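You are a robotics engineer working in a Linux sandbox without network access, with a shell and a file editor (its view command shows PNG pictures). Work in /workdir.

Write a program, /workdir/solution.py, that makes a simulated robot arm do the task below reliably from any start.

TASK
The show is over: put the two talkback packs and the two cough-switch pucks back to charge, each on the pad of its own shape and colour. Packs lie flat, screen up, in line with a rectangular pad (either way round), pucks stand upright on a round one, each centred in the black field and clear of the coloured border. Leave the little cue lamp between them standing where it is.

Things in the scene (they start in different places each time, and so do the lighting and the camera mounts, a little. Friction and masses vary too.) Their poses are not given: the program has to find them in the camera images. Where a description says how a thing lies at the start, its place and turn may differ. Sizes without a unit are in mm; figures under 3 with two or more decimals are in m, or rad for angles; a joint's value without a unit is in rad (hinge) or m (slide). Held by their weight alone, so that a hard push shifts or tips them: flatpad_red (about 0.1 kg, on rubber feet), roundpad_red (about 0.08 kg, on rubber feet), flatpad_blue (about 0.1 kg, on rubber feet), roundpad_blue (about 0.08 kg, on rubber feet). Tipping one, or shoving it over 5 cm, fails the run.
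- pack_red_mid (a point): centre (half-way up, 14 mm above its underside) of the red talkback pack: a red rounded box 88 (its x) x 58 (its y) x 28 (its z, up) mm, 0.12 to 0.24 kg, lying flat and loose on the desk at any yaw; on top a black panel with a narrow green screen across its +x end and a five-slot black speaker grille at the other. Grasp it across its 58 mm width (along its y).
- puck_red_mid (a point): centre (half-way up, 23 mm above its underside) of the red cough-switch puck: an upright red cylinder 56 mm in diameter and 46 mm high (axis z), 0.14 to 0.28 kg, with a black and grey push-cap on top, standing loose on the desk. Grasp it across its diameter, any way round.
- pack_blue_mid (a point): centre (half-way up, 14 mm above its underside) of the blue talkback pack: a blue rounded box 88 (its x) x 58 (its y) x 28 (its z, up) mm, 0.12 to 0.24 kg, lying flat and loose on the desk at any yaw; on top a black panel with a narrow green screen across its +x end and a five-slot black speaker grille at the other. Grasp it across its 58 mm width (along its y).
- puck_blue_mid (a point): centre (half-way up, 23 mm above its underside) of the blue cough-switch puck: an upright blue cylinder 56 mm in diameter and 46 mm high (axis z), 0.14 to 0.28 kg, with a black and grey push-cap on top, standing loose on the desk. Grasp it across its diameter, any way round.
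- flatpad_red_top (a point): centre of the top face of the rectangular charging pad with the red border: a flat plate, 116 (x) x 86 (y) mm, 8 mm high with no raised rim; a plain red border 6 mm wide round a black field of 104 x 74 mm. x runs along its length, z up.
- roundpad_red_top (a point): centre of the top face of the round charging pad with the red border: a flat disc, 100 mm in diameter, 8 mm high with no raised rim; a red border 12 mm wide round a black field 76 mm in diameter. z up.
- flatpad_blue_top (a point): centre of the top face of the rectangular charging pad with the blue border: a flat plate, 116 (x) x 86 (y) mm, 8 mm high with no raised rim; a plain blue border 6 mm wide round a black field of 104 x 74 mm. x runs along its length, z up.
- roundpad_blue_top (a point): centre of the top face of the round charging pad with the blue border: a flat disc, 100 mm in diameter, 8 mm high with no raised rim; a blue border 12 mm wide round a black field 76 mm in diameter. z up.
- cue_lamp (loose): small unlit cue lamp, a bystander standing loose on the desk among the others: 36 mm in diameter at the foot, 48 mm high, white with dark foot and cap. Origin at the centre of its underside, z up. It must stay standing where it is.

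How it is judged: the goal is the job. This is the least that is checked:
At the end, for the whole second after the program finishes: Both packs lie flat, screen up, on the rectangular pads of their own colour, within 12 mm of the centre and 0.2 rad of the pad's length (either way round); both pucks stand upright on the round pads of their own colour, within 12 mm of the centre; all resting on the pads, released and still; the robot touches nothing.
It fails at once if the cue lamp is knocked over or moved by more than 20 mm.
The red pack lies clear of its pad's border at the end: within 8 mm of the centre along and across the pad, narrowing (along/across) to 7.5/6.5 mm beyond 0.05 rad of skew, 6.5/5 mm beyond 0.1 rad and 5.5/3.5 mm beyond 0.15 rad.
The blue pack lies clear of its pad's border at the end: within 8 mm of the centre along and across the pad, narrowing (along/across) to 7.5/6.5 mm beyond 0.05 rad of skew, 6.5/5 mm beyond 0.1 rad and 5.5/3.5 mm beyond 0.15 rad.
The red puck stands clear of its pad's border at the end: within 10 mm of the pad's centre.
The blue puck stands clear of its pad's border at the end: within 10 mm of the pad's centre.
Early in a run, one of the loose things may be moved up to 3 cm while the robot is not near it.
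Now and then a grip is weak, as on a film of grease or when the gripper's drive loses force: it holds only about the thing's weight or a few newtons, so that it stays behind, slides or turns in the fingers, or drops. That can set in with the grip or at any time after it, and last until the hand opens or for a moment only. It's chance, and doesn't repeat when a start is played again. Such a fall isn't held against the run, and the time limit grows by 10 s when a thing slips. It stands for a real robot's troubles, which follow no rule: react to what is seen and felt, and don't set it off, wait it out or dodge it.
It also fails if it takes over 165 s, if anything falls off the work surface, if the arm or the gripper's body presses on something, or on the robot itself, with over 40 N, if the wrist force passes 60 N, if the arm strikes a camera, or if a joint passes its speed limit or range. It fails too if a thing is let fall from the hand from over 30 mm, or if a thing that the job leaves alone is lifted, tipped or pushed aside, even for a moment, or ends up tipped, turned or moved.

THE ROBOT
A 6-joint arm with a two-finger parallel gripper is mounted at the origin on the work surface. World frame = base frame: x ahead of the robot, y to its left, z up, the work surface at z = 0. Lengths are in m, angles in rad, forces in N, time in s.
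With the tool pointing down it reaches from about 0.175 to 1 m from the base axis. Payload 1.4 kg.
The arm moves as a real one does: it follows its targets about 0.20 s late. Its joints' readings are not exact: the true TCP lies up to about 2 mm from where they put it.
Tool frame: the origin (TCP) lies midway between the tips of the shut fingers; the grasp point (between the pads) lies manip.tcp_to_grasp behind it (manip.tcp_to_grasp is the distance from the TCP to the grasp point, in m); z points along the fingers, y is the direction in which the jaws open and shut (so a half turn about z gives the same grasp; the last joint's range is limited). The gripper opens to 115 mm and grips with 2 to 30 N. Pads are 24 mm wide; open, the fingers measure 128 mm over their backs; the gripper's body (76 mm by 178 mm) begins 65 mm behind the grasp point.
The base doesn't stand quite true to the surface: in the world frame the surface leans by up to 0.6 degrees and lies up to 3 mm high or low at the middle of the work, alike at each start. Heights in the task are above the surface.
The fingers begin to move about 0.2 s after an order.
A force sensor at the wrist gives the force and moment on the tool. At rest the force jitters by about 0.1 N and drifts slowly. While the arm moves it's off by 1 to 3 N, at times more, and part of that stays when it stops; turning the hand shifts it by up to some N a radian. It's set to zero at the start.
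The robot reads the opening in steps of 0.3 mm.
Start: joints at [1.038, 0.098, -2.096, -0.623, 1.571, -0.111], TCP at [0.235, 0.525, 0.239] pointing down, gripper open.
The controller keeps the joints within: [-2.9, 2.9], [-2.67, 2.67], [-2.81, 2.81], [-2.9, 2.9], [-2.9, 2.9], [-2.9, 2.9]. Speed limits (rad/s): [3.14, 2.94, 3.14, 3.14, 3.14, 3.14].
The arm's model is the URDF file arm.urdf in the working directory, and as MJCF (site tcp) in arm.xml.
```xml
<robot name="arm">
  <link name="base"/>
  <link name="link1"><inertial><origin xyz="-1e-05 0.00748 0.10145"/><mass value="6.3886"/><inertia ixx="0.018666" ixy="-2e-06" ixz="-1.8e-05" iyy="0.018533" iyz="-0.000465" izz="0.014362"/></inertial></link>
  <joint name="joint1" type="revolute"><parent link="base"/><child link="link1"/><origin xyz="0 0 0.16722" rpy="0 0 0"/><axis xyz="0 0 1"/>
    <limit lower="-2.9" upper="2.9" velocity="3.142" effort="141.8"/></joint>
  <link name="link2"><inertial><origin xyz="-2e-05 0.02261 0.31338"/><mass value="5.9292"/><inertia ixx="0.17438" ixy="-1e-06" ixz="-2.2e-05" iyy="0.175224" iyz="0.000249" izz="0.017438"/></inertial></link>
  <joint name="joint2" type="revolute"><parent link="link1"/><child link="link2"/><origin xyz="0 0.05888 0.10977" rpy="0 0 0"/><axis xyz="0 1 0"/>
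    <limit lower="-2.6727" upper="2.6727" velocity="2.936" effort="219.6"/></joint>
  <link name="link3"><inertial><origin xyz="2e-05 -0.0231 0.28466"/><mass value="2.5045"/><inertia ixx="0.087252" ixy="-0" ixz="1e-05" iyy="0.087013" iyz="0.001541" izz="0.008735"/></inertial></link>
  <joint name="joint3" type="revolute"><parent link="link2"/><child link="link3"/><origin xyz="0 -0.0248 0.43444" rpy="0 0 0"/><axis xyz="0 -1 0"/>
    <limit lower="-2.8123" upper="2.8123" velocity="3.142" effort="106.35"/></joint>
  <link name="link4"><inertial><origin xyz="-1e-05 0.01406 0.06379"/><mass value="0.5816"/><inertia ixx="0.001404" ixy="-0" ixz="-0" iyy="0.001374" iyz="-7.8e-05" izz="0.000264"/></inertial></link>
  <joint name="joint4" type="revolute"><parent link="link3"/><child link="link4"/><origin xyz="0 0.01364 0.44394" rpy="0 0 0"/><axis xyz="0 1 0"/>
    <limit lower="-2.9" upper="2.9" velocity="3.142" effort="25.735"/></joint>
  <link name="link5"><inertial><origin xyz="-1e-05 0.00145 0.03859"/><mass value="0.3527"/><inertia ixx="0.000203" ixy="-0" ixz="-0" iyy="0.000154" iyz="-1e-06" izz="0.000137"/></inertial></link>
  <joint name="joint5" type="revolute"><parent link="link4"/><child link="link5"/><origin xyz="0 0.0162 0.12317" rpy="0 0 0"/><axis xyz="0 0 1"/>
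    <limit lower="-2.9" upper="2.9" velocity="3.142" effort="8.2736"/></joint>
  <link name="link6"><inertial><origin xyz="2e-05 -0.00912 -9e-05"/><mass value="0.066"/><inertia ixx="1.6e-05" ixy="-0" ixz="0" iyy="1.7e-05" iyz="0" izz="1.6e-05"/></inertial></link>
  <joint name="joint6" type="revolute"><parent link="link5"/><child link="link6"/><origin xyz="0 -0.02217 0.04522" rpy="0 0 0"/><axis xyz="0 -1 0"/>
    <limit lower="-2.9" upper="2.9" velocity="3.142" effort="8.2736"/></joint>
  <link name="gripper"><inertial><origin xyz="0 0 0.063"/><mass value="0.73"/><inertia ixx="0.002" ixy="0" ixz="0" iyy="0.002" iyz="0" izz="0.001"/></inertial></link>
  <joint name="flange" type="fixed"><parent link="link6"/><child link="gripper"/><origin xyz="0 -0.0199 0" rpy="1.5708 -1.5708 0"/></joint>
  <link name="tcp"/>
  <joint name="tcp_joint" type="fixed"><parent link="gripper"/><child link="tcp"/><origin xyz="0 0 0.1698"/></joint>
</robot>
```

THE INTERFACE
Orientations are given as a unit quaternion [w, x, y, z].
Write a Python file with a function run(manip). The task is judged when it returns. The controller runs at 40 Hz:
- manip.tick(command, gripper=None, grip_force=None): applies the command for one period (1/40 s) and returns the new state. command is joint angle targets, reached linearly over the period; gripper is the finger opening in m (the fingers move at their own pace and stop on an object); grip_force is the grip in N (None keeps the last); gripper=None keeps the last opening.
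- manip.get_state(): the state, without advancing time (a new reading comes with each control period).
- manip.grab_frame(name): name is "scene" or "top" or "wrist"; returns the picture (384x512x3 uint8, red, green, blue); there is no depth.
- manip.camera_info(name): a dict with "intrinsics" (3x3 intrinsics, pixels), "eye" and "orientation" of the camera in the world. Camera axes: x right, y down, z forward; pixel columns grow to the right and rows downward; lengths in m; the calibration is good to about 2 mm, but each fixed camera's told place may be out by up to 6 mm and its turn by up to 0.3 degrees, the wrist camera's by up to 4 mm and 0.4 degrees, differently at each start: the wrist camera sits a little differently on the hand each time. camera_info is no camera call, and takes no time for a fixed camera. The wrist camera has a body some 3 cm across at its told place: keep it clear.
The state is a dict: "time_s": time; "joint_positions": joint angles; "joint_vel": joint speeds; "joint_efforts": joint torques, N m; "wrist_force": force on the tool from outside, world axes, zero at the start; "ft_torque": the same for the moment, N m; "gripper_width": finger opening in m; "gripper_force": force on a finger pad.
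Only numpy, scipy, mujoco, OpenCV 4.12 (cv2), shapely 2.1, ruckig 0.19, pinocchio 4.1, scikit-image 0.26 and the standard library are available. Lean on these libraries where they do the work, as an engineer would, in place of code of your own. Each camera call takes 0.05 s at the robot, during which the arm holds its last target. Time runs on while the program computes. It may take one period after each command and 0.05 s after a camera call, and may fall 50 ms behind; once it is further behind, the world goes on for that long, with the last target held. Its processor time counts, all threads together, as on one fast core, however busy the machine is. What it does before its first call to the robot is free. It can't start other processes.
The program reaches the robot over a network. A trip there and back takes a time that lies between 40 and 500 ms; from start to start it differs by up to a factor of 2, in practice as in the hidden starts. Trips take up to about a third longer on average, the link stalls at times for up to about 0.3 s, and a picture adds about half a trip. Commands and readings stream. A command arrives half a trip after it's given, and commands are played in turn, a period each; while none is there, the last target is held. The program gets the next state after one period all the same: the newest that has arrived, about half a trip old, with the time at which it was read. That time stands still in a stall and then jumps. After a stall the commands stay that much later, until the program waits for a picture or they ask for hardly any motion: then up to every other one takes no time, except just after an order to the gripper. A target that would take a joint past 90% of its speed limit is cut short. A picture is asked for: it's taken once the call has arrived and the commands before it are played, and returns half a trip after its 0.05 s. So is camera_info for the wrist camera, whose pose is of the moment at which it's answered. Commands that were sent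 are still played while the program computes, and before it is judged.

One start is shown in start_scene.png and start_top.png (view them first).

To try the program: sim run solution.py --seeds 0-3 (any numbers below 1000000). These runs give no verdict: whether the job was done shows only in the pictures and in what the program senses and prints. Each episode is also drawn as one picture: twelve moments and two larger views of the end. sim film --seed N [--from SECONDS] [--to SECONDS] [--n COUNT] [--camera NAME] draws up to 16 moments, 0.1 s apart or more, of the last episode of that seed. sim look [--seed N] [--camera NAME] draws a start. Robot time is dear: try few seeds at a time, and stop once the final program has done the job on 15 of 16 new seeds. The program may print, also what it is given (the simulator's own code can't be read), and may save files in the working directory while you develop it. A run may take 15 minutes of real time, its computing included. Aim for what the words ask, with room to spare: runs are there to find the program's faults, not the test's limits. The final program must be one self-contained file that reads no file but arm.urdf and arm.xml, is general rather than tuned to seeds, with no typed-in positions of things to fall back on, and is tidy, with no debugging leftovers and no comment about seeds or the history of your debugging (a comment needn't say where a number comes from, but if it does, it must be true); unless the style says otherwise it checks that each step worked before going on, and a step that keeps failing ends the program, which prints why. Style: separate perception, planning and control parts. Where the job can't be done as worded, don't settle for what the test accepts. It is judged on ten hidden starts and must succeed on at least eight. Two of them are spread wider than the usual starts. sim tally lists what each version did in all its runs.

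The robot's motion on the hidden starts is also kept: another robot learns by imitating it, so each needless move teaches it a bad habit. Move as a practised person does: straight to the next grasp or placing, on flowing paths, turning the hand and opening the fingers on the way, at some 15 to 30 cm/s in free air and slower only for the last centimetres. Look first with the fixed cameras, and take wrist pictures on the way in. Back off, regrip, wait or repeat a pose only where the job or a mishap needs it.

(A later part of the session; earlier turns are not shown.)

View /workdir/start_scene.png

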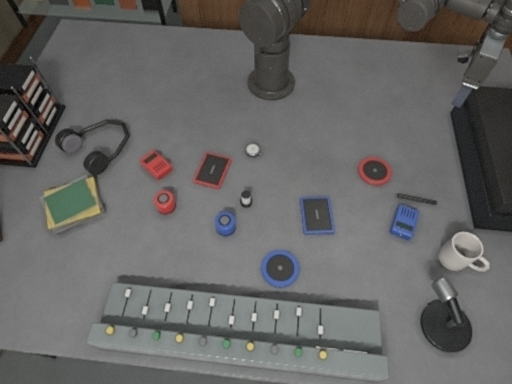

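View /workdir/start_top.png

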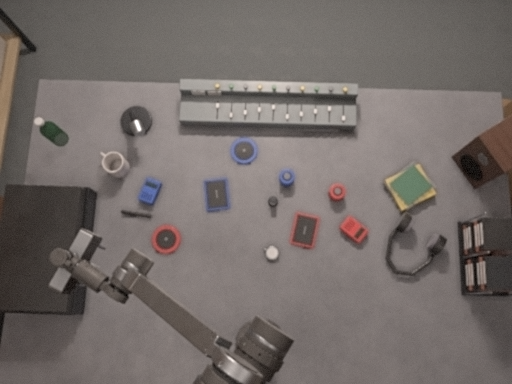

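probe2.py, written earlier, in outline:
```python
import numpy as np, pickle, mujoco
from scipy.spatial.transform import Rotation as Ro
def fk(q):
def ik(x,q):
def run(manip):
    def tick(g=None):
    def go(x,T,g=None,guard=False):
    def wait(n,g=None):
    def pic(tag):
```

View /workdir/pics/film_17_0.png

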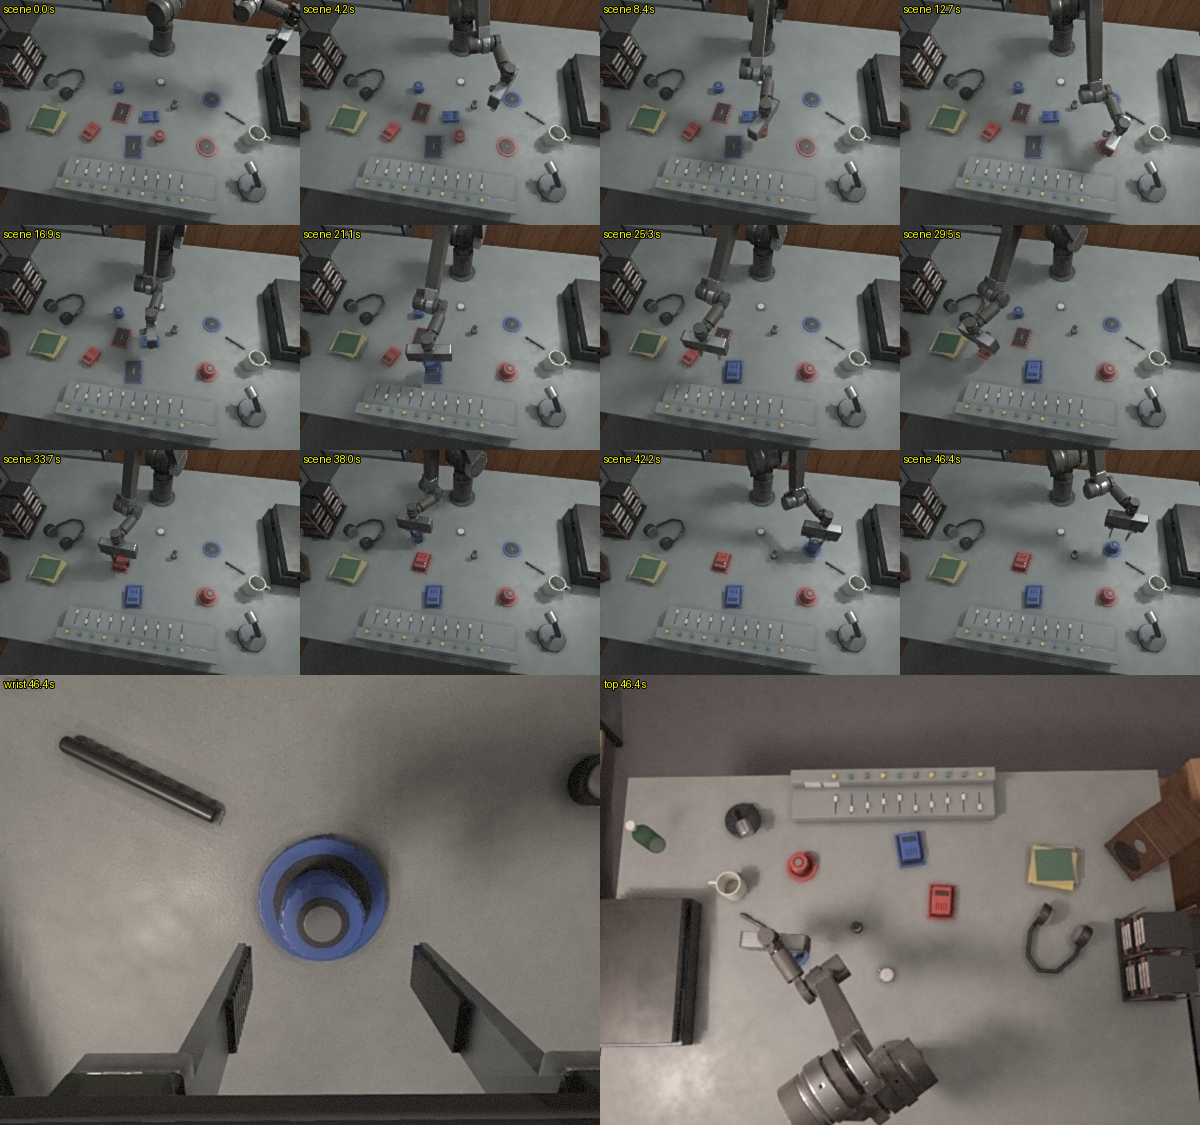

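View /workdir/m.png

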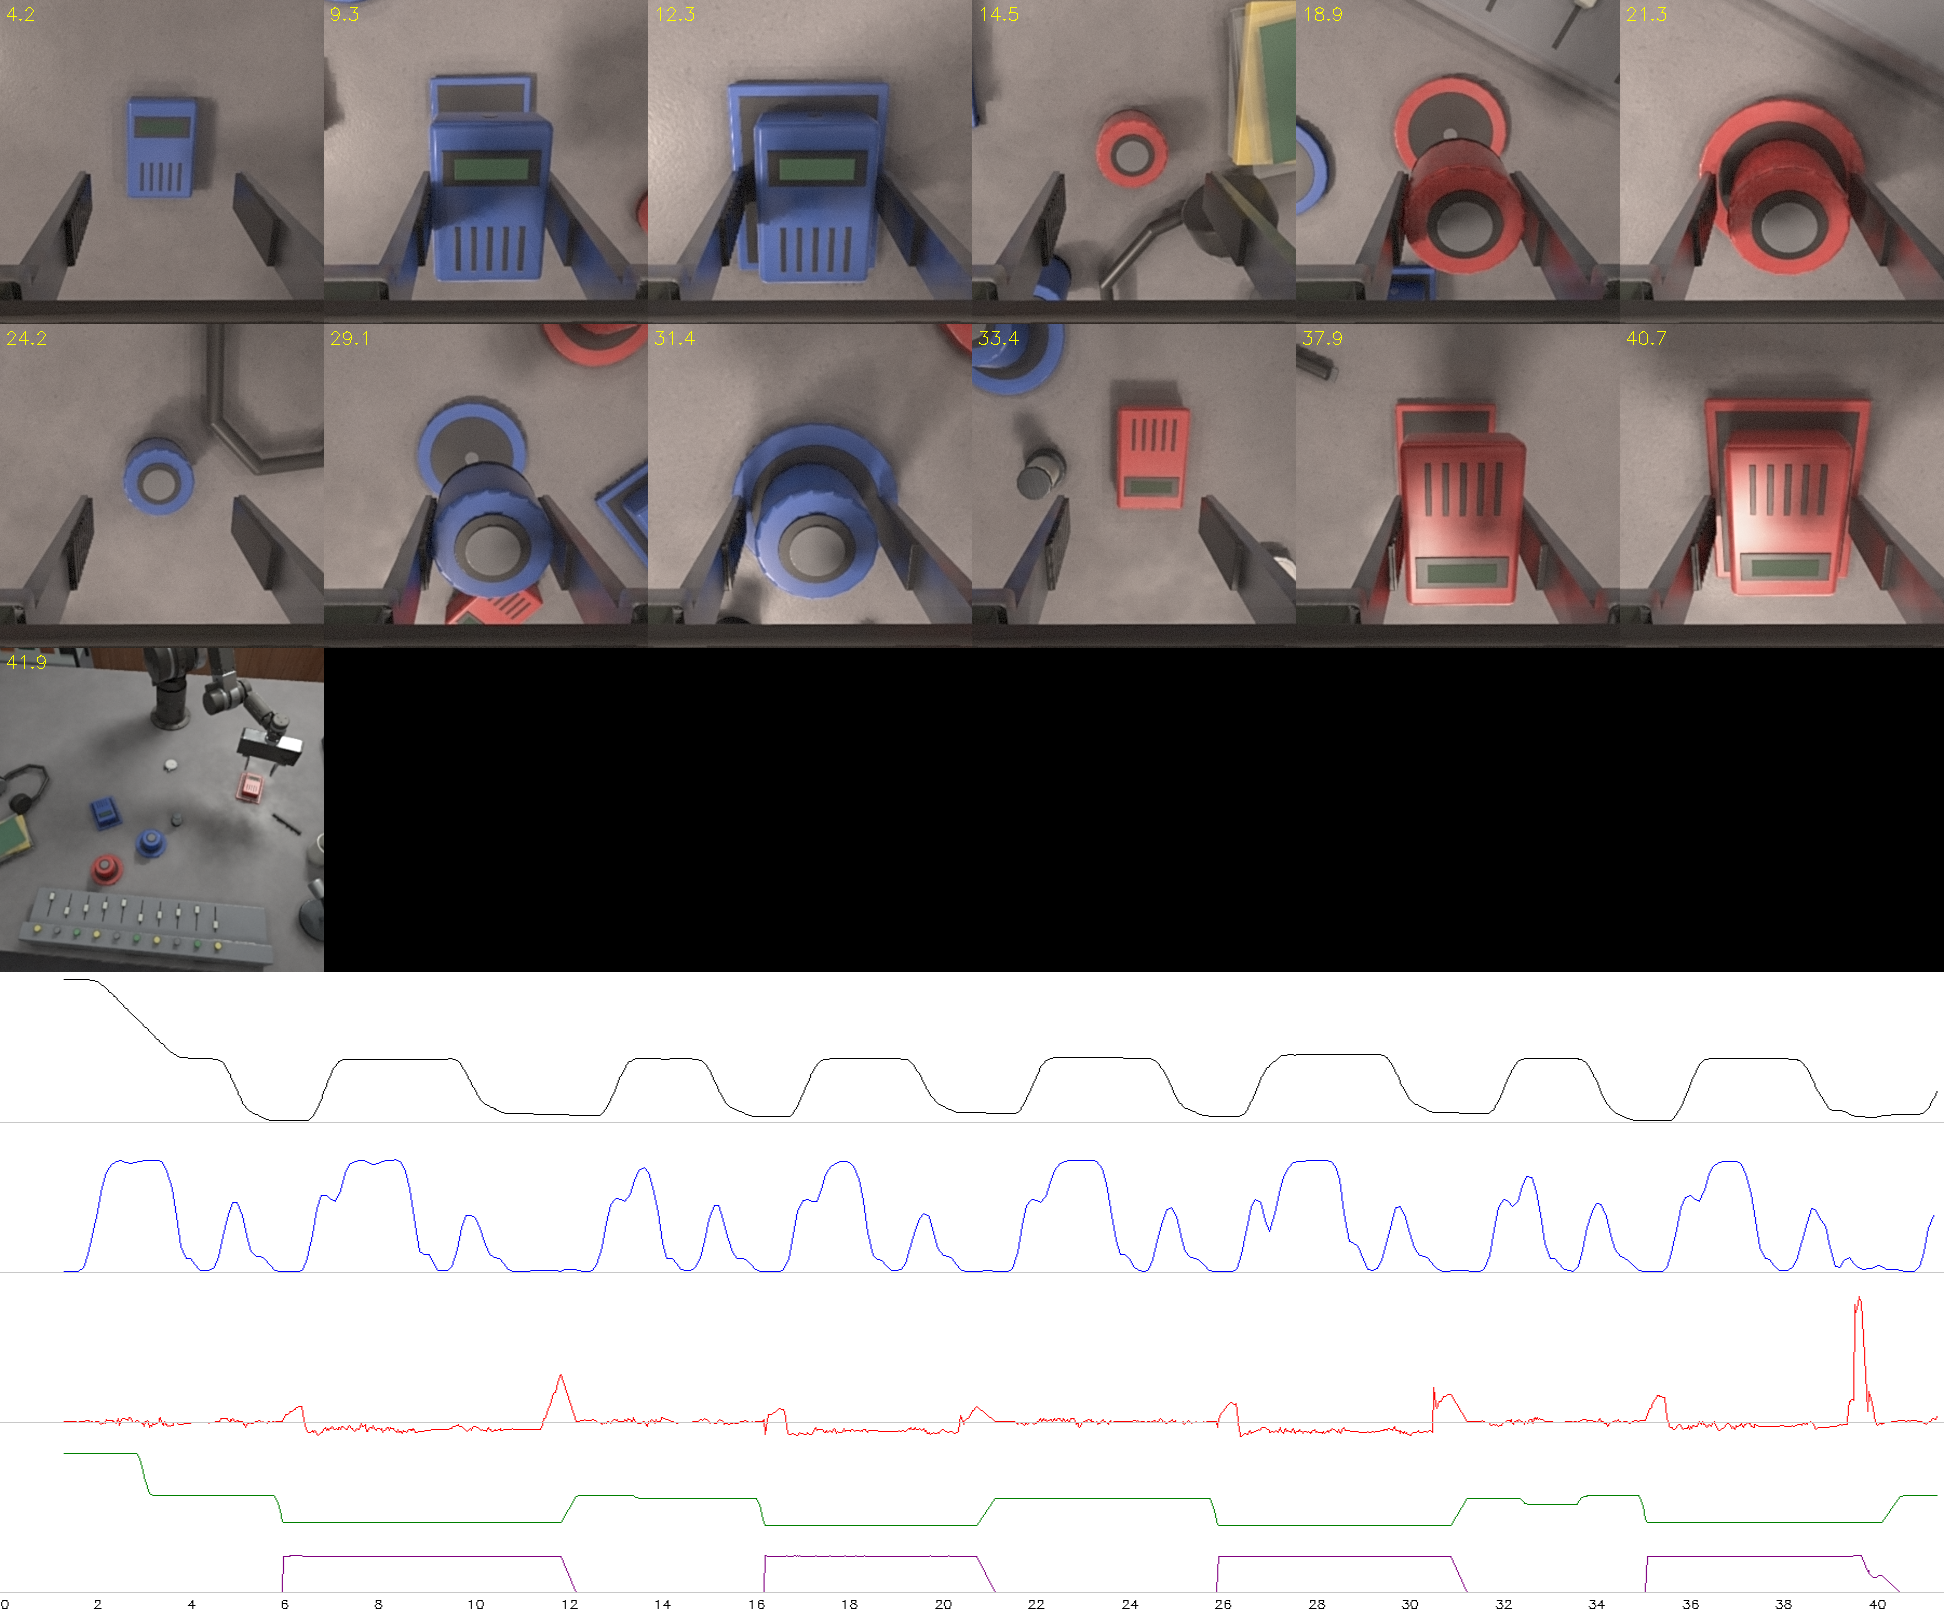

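```bash
cd /workdir; cat > dump.py <<'E'
import sys,pickle,numpy as np
from probe2 import fk
np.set_printoptions(precision=1,suppress=True,linewidth=160)
L,P,C=pickle.load(open(f'data/r{sys.argv[1]}.pkl','rb'));a,b=map(float,sys.argv[2:4]);st=int(sys.argv[4])
for i,(q,s,g) in enumerate(L):
  if a<s['time_s']<b:
    for p in P:
        if p[3]==i:print('PIC',p[0],round(p[2]['time_s'],3),fk(p[2]['joint_positions'])[0]*1e3)
    if i%st==0 or g is not None:print(i,'%.3f'%s['time_s'],fk(q)[0]*1e3,fk(s['joint_positions'])[0]*1e3,s['wrist_force'],'%.1f %.1f'%(s['gripper_width']*1e3,s['gripper_force']),g)
E
python dump.py 62074 8.4 9.7 1; python dump.py 62074 38.7 40.8 2; python dump.py 35936 19.3 21.5 3
```

```text
268 8.425 [ 516.2 -164.   105. ] [562.1 -70.6 104.6] [-0.9 -0.4 -1.7] 57.9 18.0 None
269 8.450 [ 513.9 -168.1  105. ] [559.3 -77.  104.6] [-0.4 -0.3 -2.2] 57.9 18.0 None
270 8.467 [ 511.7 -171.7  105. ] [557.5 -81.3 104.6] [-0.9 -0.3 -2.4] 57.9 18.0 None
271 8.492 [ 509.8 -175.   105. ] [554.6 -87.8 104.6] [-0.8 -0.1 -2.7] 57.9 18.0 None
272 8.517 [ 508.1 -177.9  105. ] [551.7 -94.2 104.6] [-1.8 -0.2 -2. ] 57.9 18.0 None
273 8.542 [ 506.6 -180.3  105. ] [ 548.8 -100.5  104.6] [-1.5  0.1 -2.6] 57.9 18.0 None
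274 8.567 [ 505.3 -182.4  105. ] [ 545.8 -106.9  104.6] [-1.3 -0.4 -2.5] 57.9 18.0 None
275 8.592 [ 504.2 -184.2  105. ] [ 542.8 -113.1  104.6] [-1.7  0.2 -2.3] 57.9 18.0 None
276 8.617 [ 503.4 -185.5  105. ] [ 539.7 -119.2  104.6] [-1.2  0.1 -2.8] 57.9 18.0 None
277 8.642 [ 502.8 -186.5  105. ] [ 536.7 -125.3  104.6] [-2.  -0.6 -2.1] 57.9 18.0 None
278 8.667 [ 502.3 -187.2  105. ] [ 533.6 -131.1  104.6] [-2.1 -0.5 -2.3] 57.9 18.0 None
279 8.700 [ 502.  -187.7  105. ] [ 529.6 -138.6  104.6] [-1.5 -1.  -2.6] 57.9 18.0 None
280 8.725 [ 501.9 -188.   105. ] [ 526.7 -143.9  104.6] [-1.6 -1.  -2.4] 57.9 18.0 None
281 8.750 [ 501.8 -188.2  105. ] [ 523.9 -149.   104.6] [-1.5 -0.9 -1.9] 57.9 18.0 None
282 8.767 [ 501.7 -188.2  105. ] [ 522.1 -152.2  104.6] [-1.4 -0.8 -2. ] 57.9 18.0 None
283 8.792 [ 501.7 -188.2  105. ] [ 519.6 -156.8  104.6] [-1.5 -1.2 -2.2] 57.9 18.0 None
284 8.808 [ 501.7 -188.2  105. ] [ 517.9 -159.7  104.6] [-1.5 -1.4 -1.9] 57.9 18.0 None
285 8.825 [ 501.7 -188.2  105. ] [ 516.3 -162.4  104.6] [-1.8 -1.7 -2.1] 57.9 18.0 None
286 8.850 [ 501.7 -188.2  105. ] [ 514.1 -166.2  104.6] [-1.8 -1.4 -1.7] 57.9 18.0 None
287 8.867 [ 501.7 -188.2  105. ] [ 512.7 -168.5  104.6] [-2.5 -1.4 -2. ] 57.9 18.0 None
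288 8.875 [ 501.7 -188.2  105. ] [ 512.1 -169.6  104.6] [-2.2 -1.3 -2. ] 57.9 18.0 None
289 8.900 [ 501.7 -188.2  105. ] [ 510.3 -172.7  104.7] [-2.6 -1.5 -2.7] 57.9 18.0 None
PIC wrist 9.258 [ 502.3 -187.1  104.9]
290 9.292 [ 501.7 -188.2  105. ] [ 502.2 -187.2  104.9] [-1.9 -0.1 -1.9] 57.9 18.0 None
291 9.317 [ 501.7 -188.2  104.9] [ 502.2 -187.3  104.9] [-1.9 -0.2 -1.9] 57.9 18.0 None
292 9.333 [ 501.7 -188.3  104.7] [ 502.1 -187.4  104.9] [-1.9 -0.3 -1.8] 57.9 18.0 None
293 9.358 [ 501.6 -188.3  104.4] [ 502.1 -187.4  104.9] [-2.  -0.4 -1.8] 57.9 18.0 None
294 9.383 [ 501.6 -188.3  103.8] [ 502.1 -187.5  104.9] [-2.1 -0.3 -1.9] 57.9 18.0 None
295 9.417 [ 501.5 -188.4  102.9] [ 502.  -187.6  104.9] [-1.9 -0.3 -1.9] 57.9 18.0 None
296 9.442 [ 501.4 -188.5  101.6] [ 502.  -187.6  104.9] [-2.  -0.3 -1.8] 57.9 18.0 None
297 9.450 [ 501.2 -188.7  100. ] [ 502.  -187.6  104.9] [-2.  -0.3 -1.9] 57.9 18.0 None
298 9.467 [ 501.1 -188.8   98. ] [ 502.  -187.7  104.9] [-1.9 -0.3 -1.9] 57.9 18.0 None
299 9.492 [ 500.9 -188.9   95.7] [ 501.9 -187.7  104.9] [-1.9 -0.3 -2. ] 57.9 18.0 None
300 9.508 [ 500.8 -189.1   93. ] [ 501.9 -187.8  104.9] [-1.9 -0.4 -1.9] 57.9 18.0 None
301 9.533 [ 500.6 -189.2   89.9] [ 501.9 -187.8  104.9] [-2.  -0.3 -1.9] 57.9 18.0 None
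302 9.558 [ 500.4 -189.4   86.5] [ 501.9 -187.9  104.9] [-1.7 -0.3 -1.8] 57.9 18.0 None
303 9.600 [ 500.3 -189.5   82.8] [ 501.9 -188.   105. ] [-1.8 -0.2 -1.8] 57.9 18.0 None
304 9.625 [ 500.2 -189.6   78.8] [ 501.9 -188.1  105. ] [-1.9 -0.4 -1.7] 57.9 18.0 None
305 9.650 [ 500.1 -189.7   74.7] [ 502.  -188.2  105.1] [-1.8 -0.4 -1.6] 57.9 18.0 None
306 9.675 [ 500.  -189.7   70.4] [ 502.1 -188.3  105.1] [-1.7 -0.3 -1.6] 57.9 18.0 None
307 9.683 [ 500.  -189.8   66.1] [ 502.1 -188.4  105.1] [-1.7 -0.4 -1.5] 57.9 18.0 None
1352 38.758 [342.8 323.1  21.5] [345.3 322.9  78. ] [-3.5  0.   0.2] 57.9 18.0 None
1354 38.825 [342.8 323.1  19. ] [344.5 323.2  67. ] [-3.   0.1 -0.6] 57.9 18.0 None
1356 38.858 [342.8 323.1  16.8] [344.1 323.2  61.3] [-3.7  0.1 -1.4] 57.9 18.0 None
1358 38.917 [342.8 323.1  14.7] [343.4 323.1  51.2] [-4.   0.3 -1.3] 57.9 18.0 None
1360 38.917 [342.8 323.1  12.5] [343.4 323.1  51.2] [-4.   0.3 -1.3] 57.9 18.0 None
1362 38.917 [342.8 323.1  10.5] [343.4 323.1  51.2] [-4.   0.3 -1.3] 57.9 18.0 None
1364 38.917 [342.8 323.1   8.7] [343.4 323.1  51.2] [-4.   0.3 -1.3] 57.9 18.0 None
1366 38.917 [342.8 323.1   7.3] [343.4 323.1  51.2] [-4.   0.3 -1.3] 57.9 18.0 None
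1368 39.158 [342.8 323.1   6.5] [341.4 322.3  21.9] [-4.1  0.5 -1.4] 57.9 18.0 None
1370 39.217 [342.8 323.1   6. ] [341.6 322.4  19.4] [-3.9  0.4 -1.2] 57.9 18.0 None
1372 39.275 [342.8 323.1   5.9] [342.  322.7  18.6] [-3.8  0.3 -1.1] 57.9 18.0 None
1374 39.333 [342.8 323.1   5.9] [342.5 323.1  18.7] [-3.8  0.6 -1. ] 57.9 18.0 None
1376 39.375 [342.8 323.1   5.9] [343.  323.4  18.9] [-3.6  0.5 -0.7] 57.9 18.0 None
1378 39.425 [342.8 323.1   5.9] [343.5 323.7  18.6] [-3.9  0.3 -0.8] 57.9 18.0 None
1380 39.475 [342.8 323.1   5.9] [343.7 323.9  17.6] [-3.8  0.7 -0.7] 57.9 18.0 None
1382 39.525 [342.8 323.1   5.9] [343.7 323.9  15.8] [-3.6  0.3 -0.7] 57.9 18.0 None
1384 39.567 [342.8 323.1   5.9] [343.5 323.8  14. ] [-5.   0.3  3.4] 57.9 17.9 None
1386 39.617 [342.8 323.1   6. ] [343.7 323.9  12.2] [-4.7  0.3  5.2] 57.9 18.0 None
1388 39.675 [342.8 323.1   6.6] [343.7 323.9  10.1] [-5.1  1.2  5.5] 57.9 18.0 None
1390 39.717 [342.8 323.1   8.1] [344.1 324.2   9.4] [-9.4 -2.9 28.6] 57.9 18.0 None
1392 39.775 [342.8 323.1   9.9] [345.1 324.9   9.4] [-9.9 -3.7 29.5] 57.9 18.1 None
1394 39.825 [342.8 323.1  11.7] [345.4 325.1   9.3] [-10.4  -3.9  30.5] 57.9 18.1 None
1396 39.850 [342.8 323.1  12.7] [345.6 325.2   9.3] [-10.5  -4.   30.1] 57.9 18.1 None
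1398 39.850 [342.8 323.1  13. ] [345.6 325.2   9.3] [-10.5  -4.   30.1] 57.9 18.1 None
1400 39.975 [342.8 323.1  13. ] [344.6 324.5   8.1] [-3.6  0.3  2.6] 57.9 10.1 0.08
1402 40.017 [342.8 323.1  13. ] [344.5 324.3   7.8] [-3.9  0.5  7.7] 57.9 9.7 None
1404 40.067 [342.8 323.1  13. ] [344.4 324.3   7.9] [-3.2  0.5  4.8] 57.9 7.9 None
1406 40.117 [342.8 323.1  13. ] [344.1 324.    8. ] [-3.7  0.8  1.9] 57.9 7.1 None
1408 40.183 [342.8 323.1  13. ] [343.2 323.4   8.4] [-3.5  0.6 -0.9] 57.9 7.8 None
1410 40.233 [342.8 323.1  13. ] [342.7 323.1   9.3] [-3.8  0.9 -0.3] 57.9 8.1 None
1412 40.283 [342.8 323.1  13. ] [342.6 323.   10.4] [-3.7  0.7 -0.6] 57.9 8.1 None
PIC wrist 40.658 [342.9 323.2  12.9]
1414 40.683 [342.8 323.1  13. ] [342.9 323.2  12.9] [-3.6  0.4  0.3] 79.7 0.0 None
1416 40.742 [342.8 323.1  13.4] [342.9 323.2  12.9] [-3.5  0.4  0.3] 80.0 0.0 None
1418 40.792 [342.8 323.1  14.6] [342.8 323.1  12.9] [-3.5  0.5  0.2] 80.0 0.0 None
621 19.342 [675.3 -45.6 105. ] [598.1 -18.9 106.3] [ 0.2 -0.4 -2.9] 57.9 18.0 None
624 19.417 [682.3 -47.9 105. ] [609.2 -22.6 106.3] [ 0.6 -0.  -1.9] 57.9 18.0 None
627 19.483 [687.2 -49.6 105. ] [619.1 -26.  106.3] [ 0.5 -0.7 -1.5] 57.9 18.0 None
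630 19.558 [690.1 -50.6 105. ] [630.3 -29.7 106.3] [ 1.9 -1.1 -1.8] 57.9 18.0 None
633 19.650 [691.3 -51.  105. ] [643.9 -34.3 106.3] [ 2.1 -0.2 -1.2] 57.9 18.0 None
636 19.700 [691.6 -51.1 105. ] [651.1 -36.8 106.3] [ 2.3 -1.5 -2. ] 57.9 18.0 None
639 19.767 [691.6 -51.1 105. ] [660.3 -39.9 106.3] [ 2.6 -1.8 -1.2] 57.9 18.0 None
642 19.833 [691.6 -51.1 105. ] [668.6 -42.7 106.3] [ 2.4 -2.  -2.1] 57.9 18.0 None
PIC wrist 20.35 [690.8 -50.6 105.5]
645 20.383 [691.6 -51.1 104.9] [690.9 -50.7 105.5] [ 3.3 -2.8 -1.5] 57.9 18.0 None
648 20.458 [691.6 -51.1 103.7] [691.1 -50.8 105.3] [ 3.3 -2.7 -1.6] 57.9 18.0 None
651 20.550 [691.6 -51.   99.9] [691.3 -50.9 105.2] [ 3.5 -2.8 -1.6] 57.9 18.0 None
654 20.617 [691.6 -50.9  92.8] [691.4 -51.  105.1] [ 3.6 -2.6 -1.6] 57.9 18.0 None
657 20.692 [691.6 -50.9  82.4] [691.4 -51.  105.1] [ 3.6 -2.6 -1.5] 57.9 18.0 None
660 20.775 [691.6 -50.8  69.9] [691.5 -51.  104.9] [ 3.4 -2.7 -1.4] 57.9 18.0 None
663 20.858 [691.6 -50.8  56.8] [691.4 -51.  104.2] [ 3.3 -2.8 -1.3] 57.9 18.0 None
666 20.925 [691.6 -50.8  44.8] [691.9 -51.1 102.9] [ 2.8 -2.7 -1.6] 57.9 18.0 None
669 21.000 [691.6 -50.8  35.5] [692.6 -51.2  99.4] [ 3.  -2.8 -0.7] 57.9 18.0 None
672 21.067 [691.6 -50.8  29.3] [692.9 -51.3  93.8] [ 3.7 -3.1 -0.6] 57.9 18.0 None
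675 21.125 [691.6 -50.8  25.3] [692.6 -51.2  87. ] [ 3.8 -2.3 -0.7] 57.9 18.0 None
678 21.233 [691.6 -50.8  22.1] [691.9 -51.1  70.9] [ 4.3 -3.2 -1.4] 57.9 18.0 None
681 21.300 [691.6 -50.8  18.9] [691.3 -51.   60.3] [ 2.9 -2.  -1.9] 57.9 18.0 None
684 21.383 [691.6 -50.8  15.8] [690.8 -50.9  48. ] [ 3.1 -2.6 -1.7] 57.9 18.0 None
687 21.417 [691.6 -50.8  13.7] [690.5 -50.9  43.5] [ 3.6 -2.1 -1.3] 57.9 18.0 None
690 21.475 [691.6 -50.8  12.5] [690.  -50.8  36.7] [ 3.2 -2.9 -1.6] 57.9 18.0 None
```

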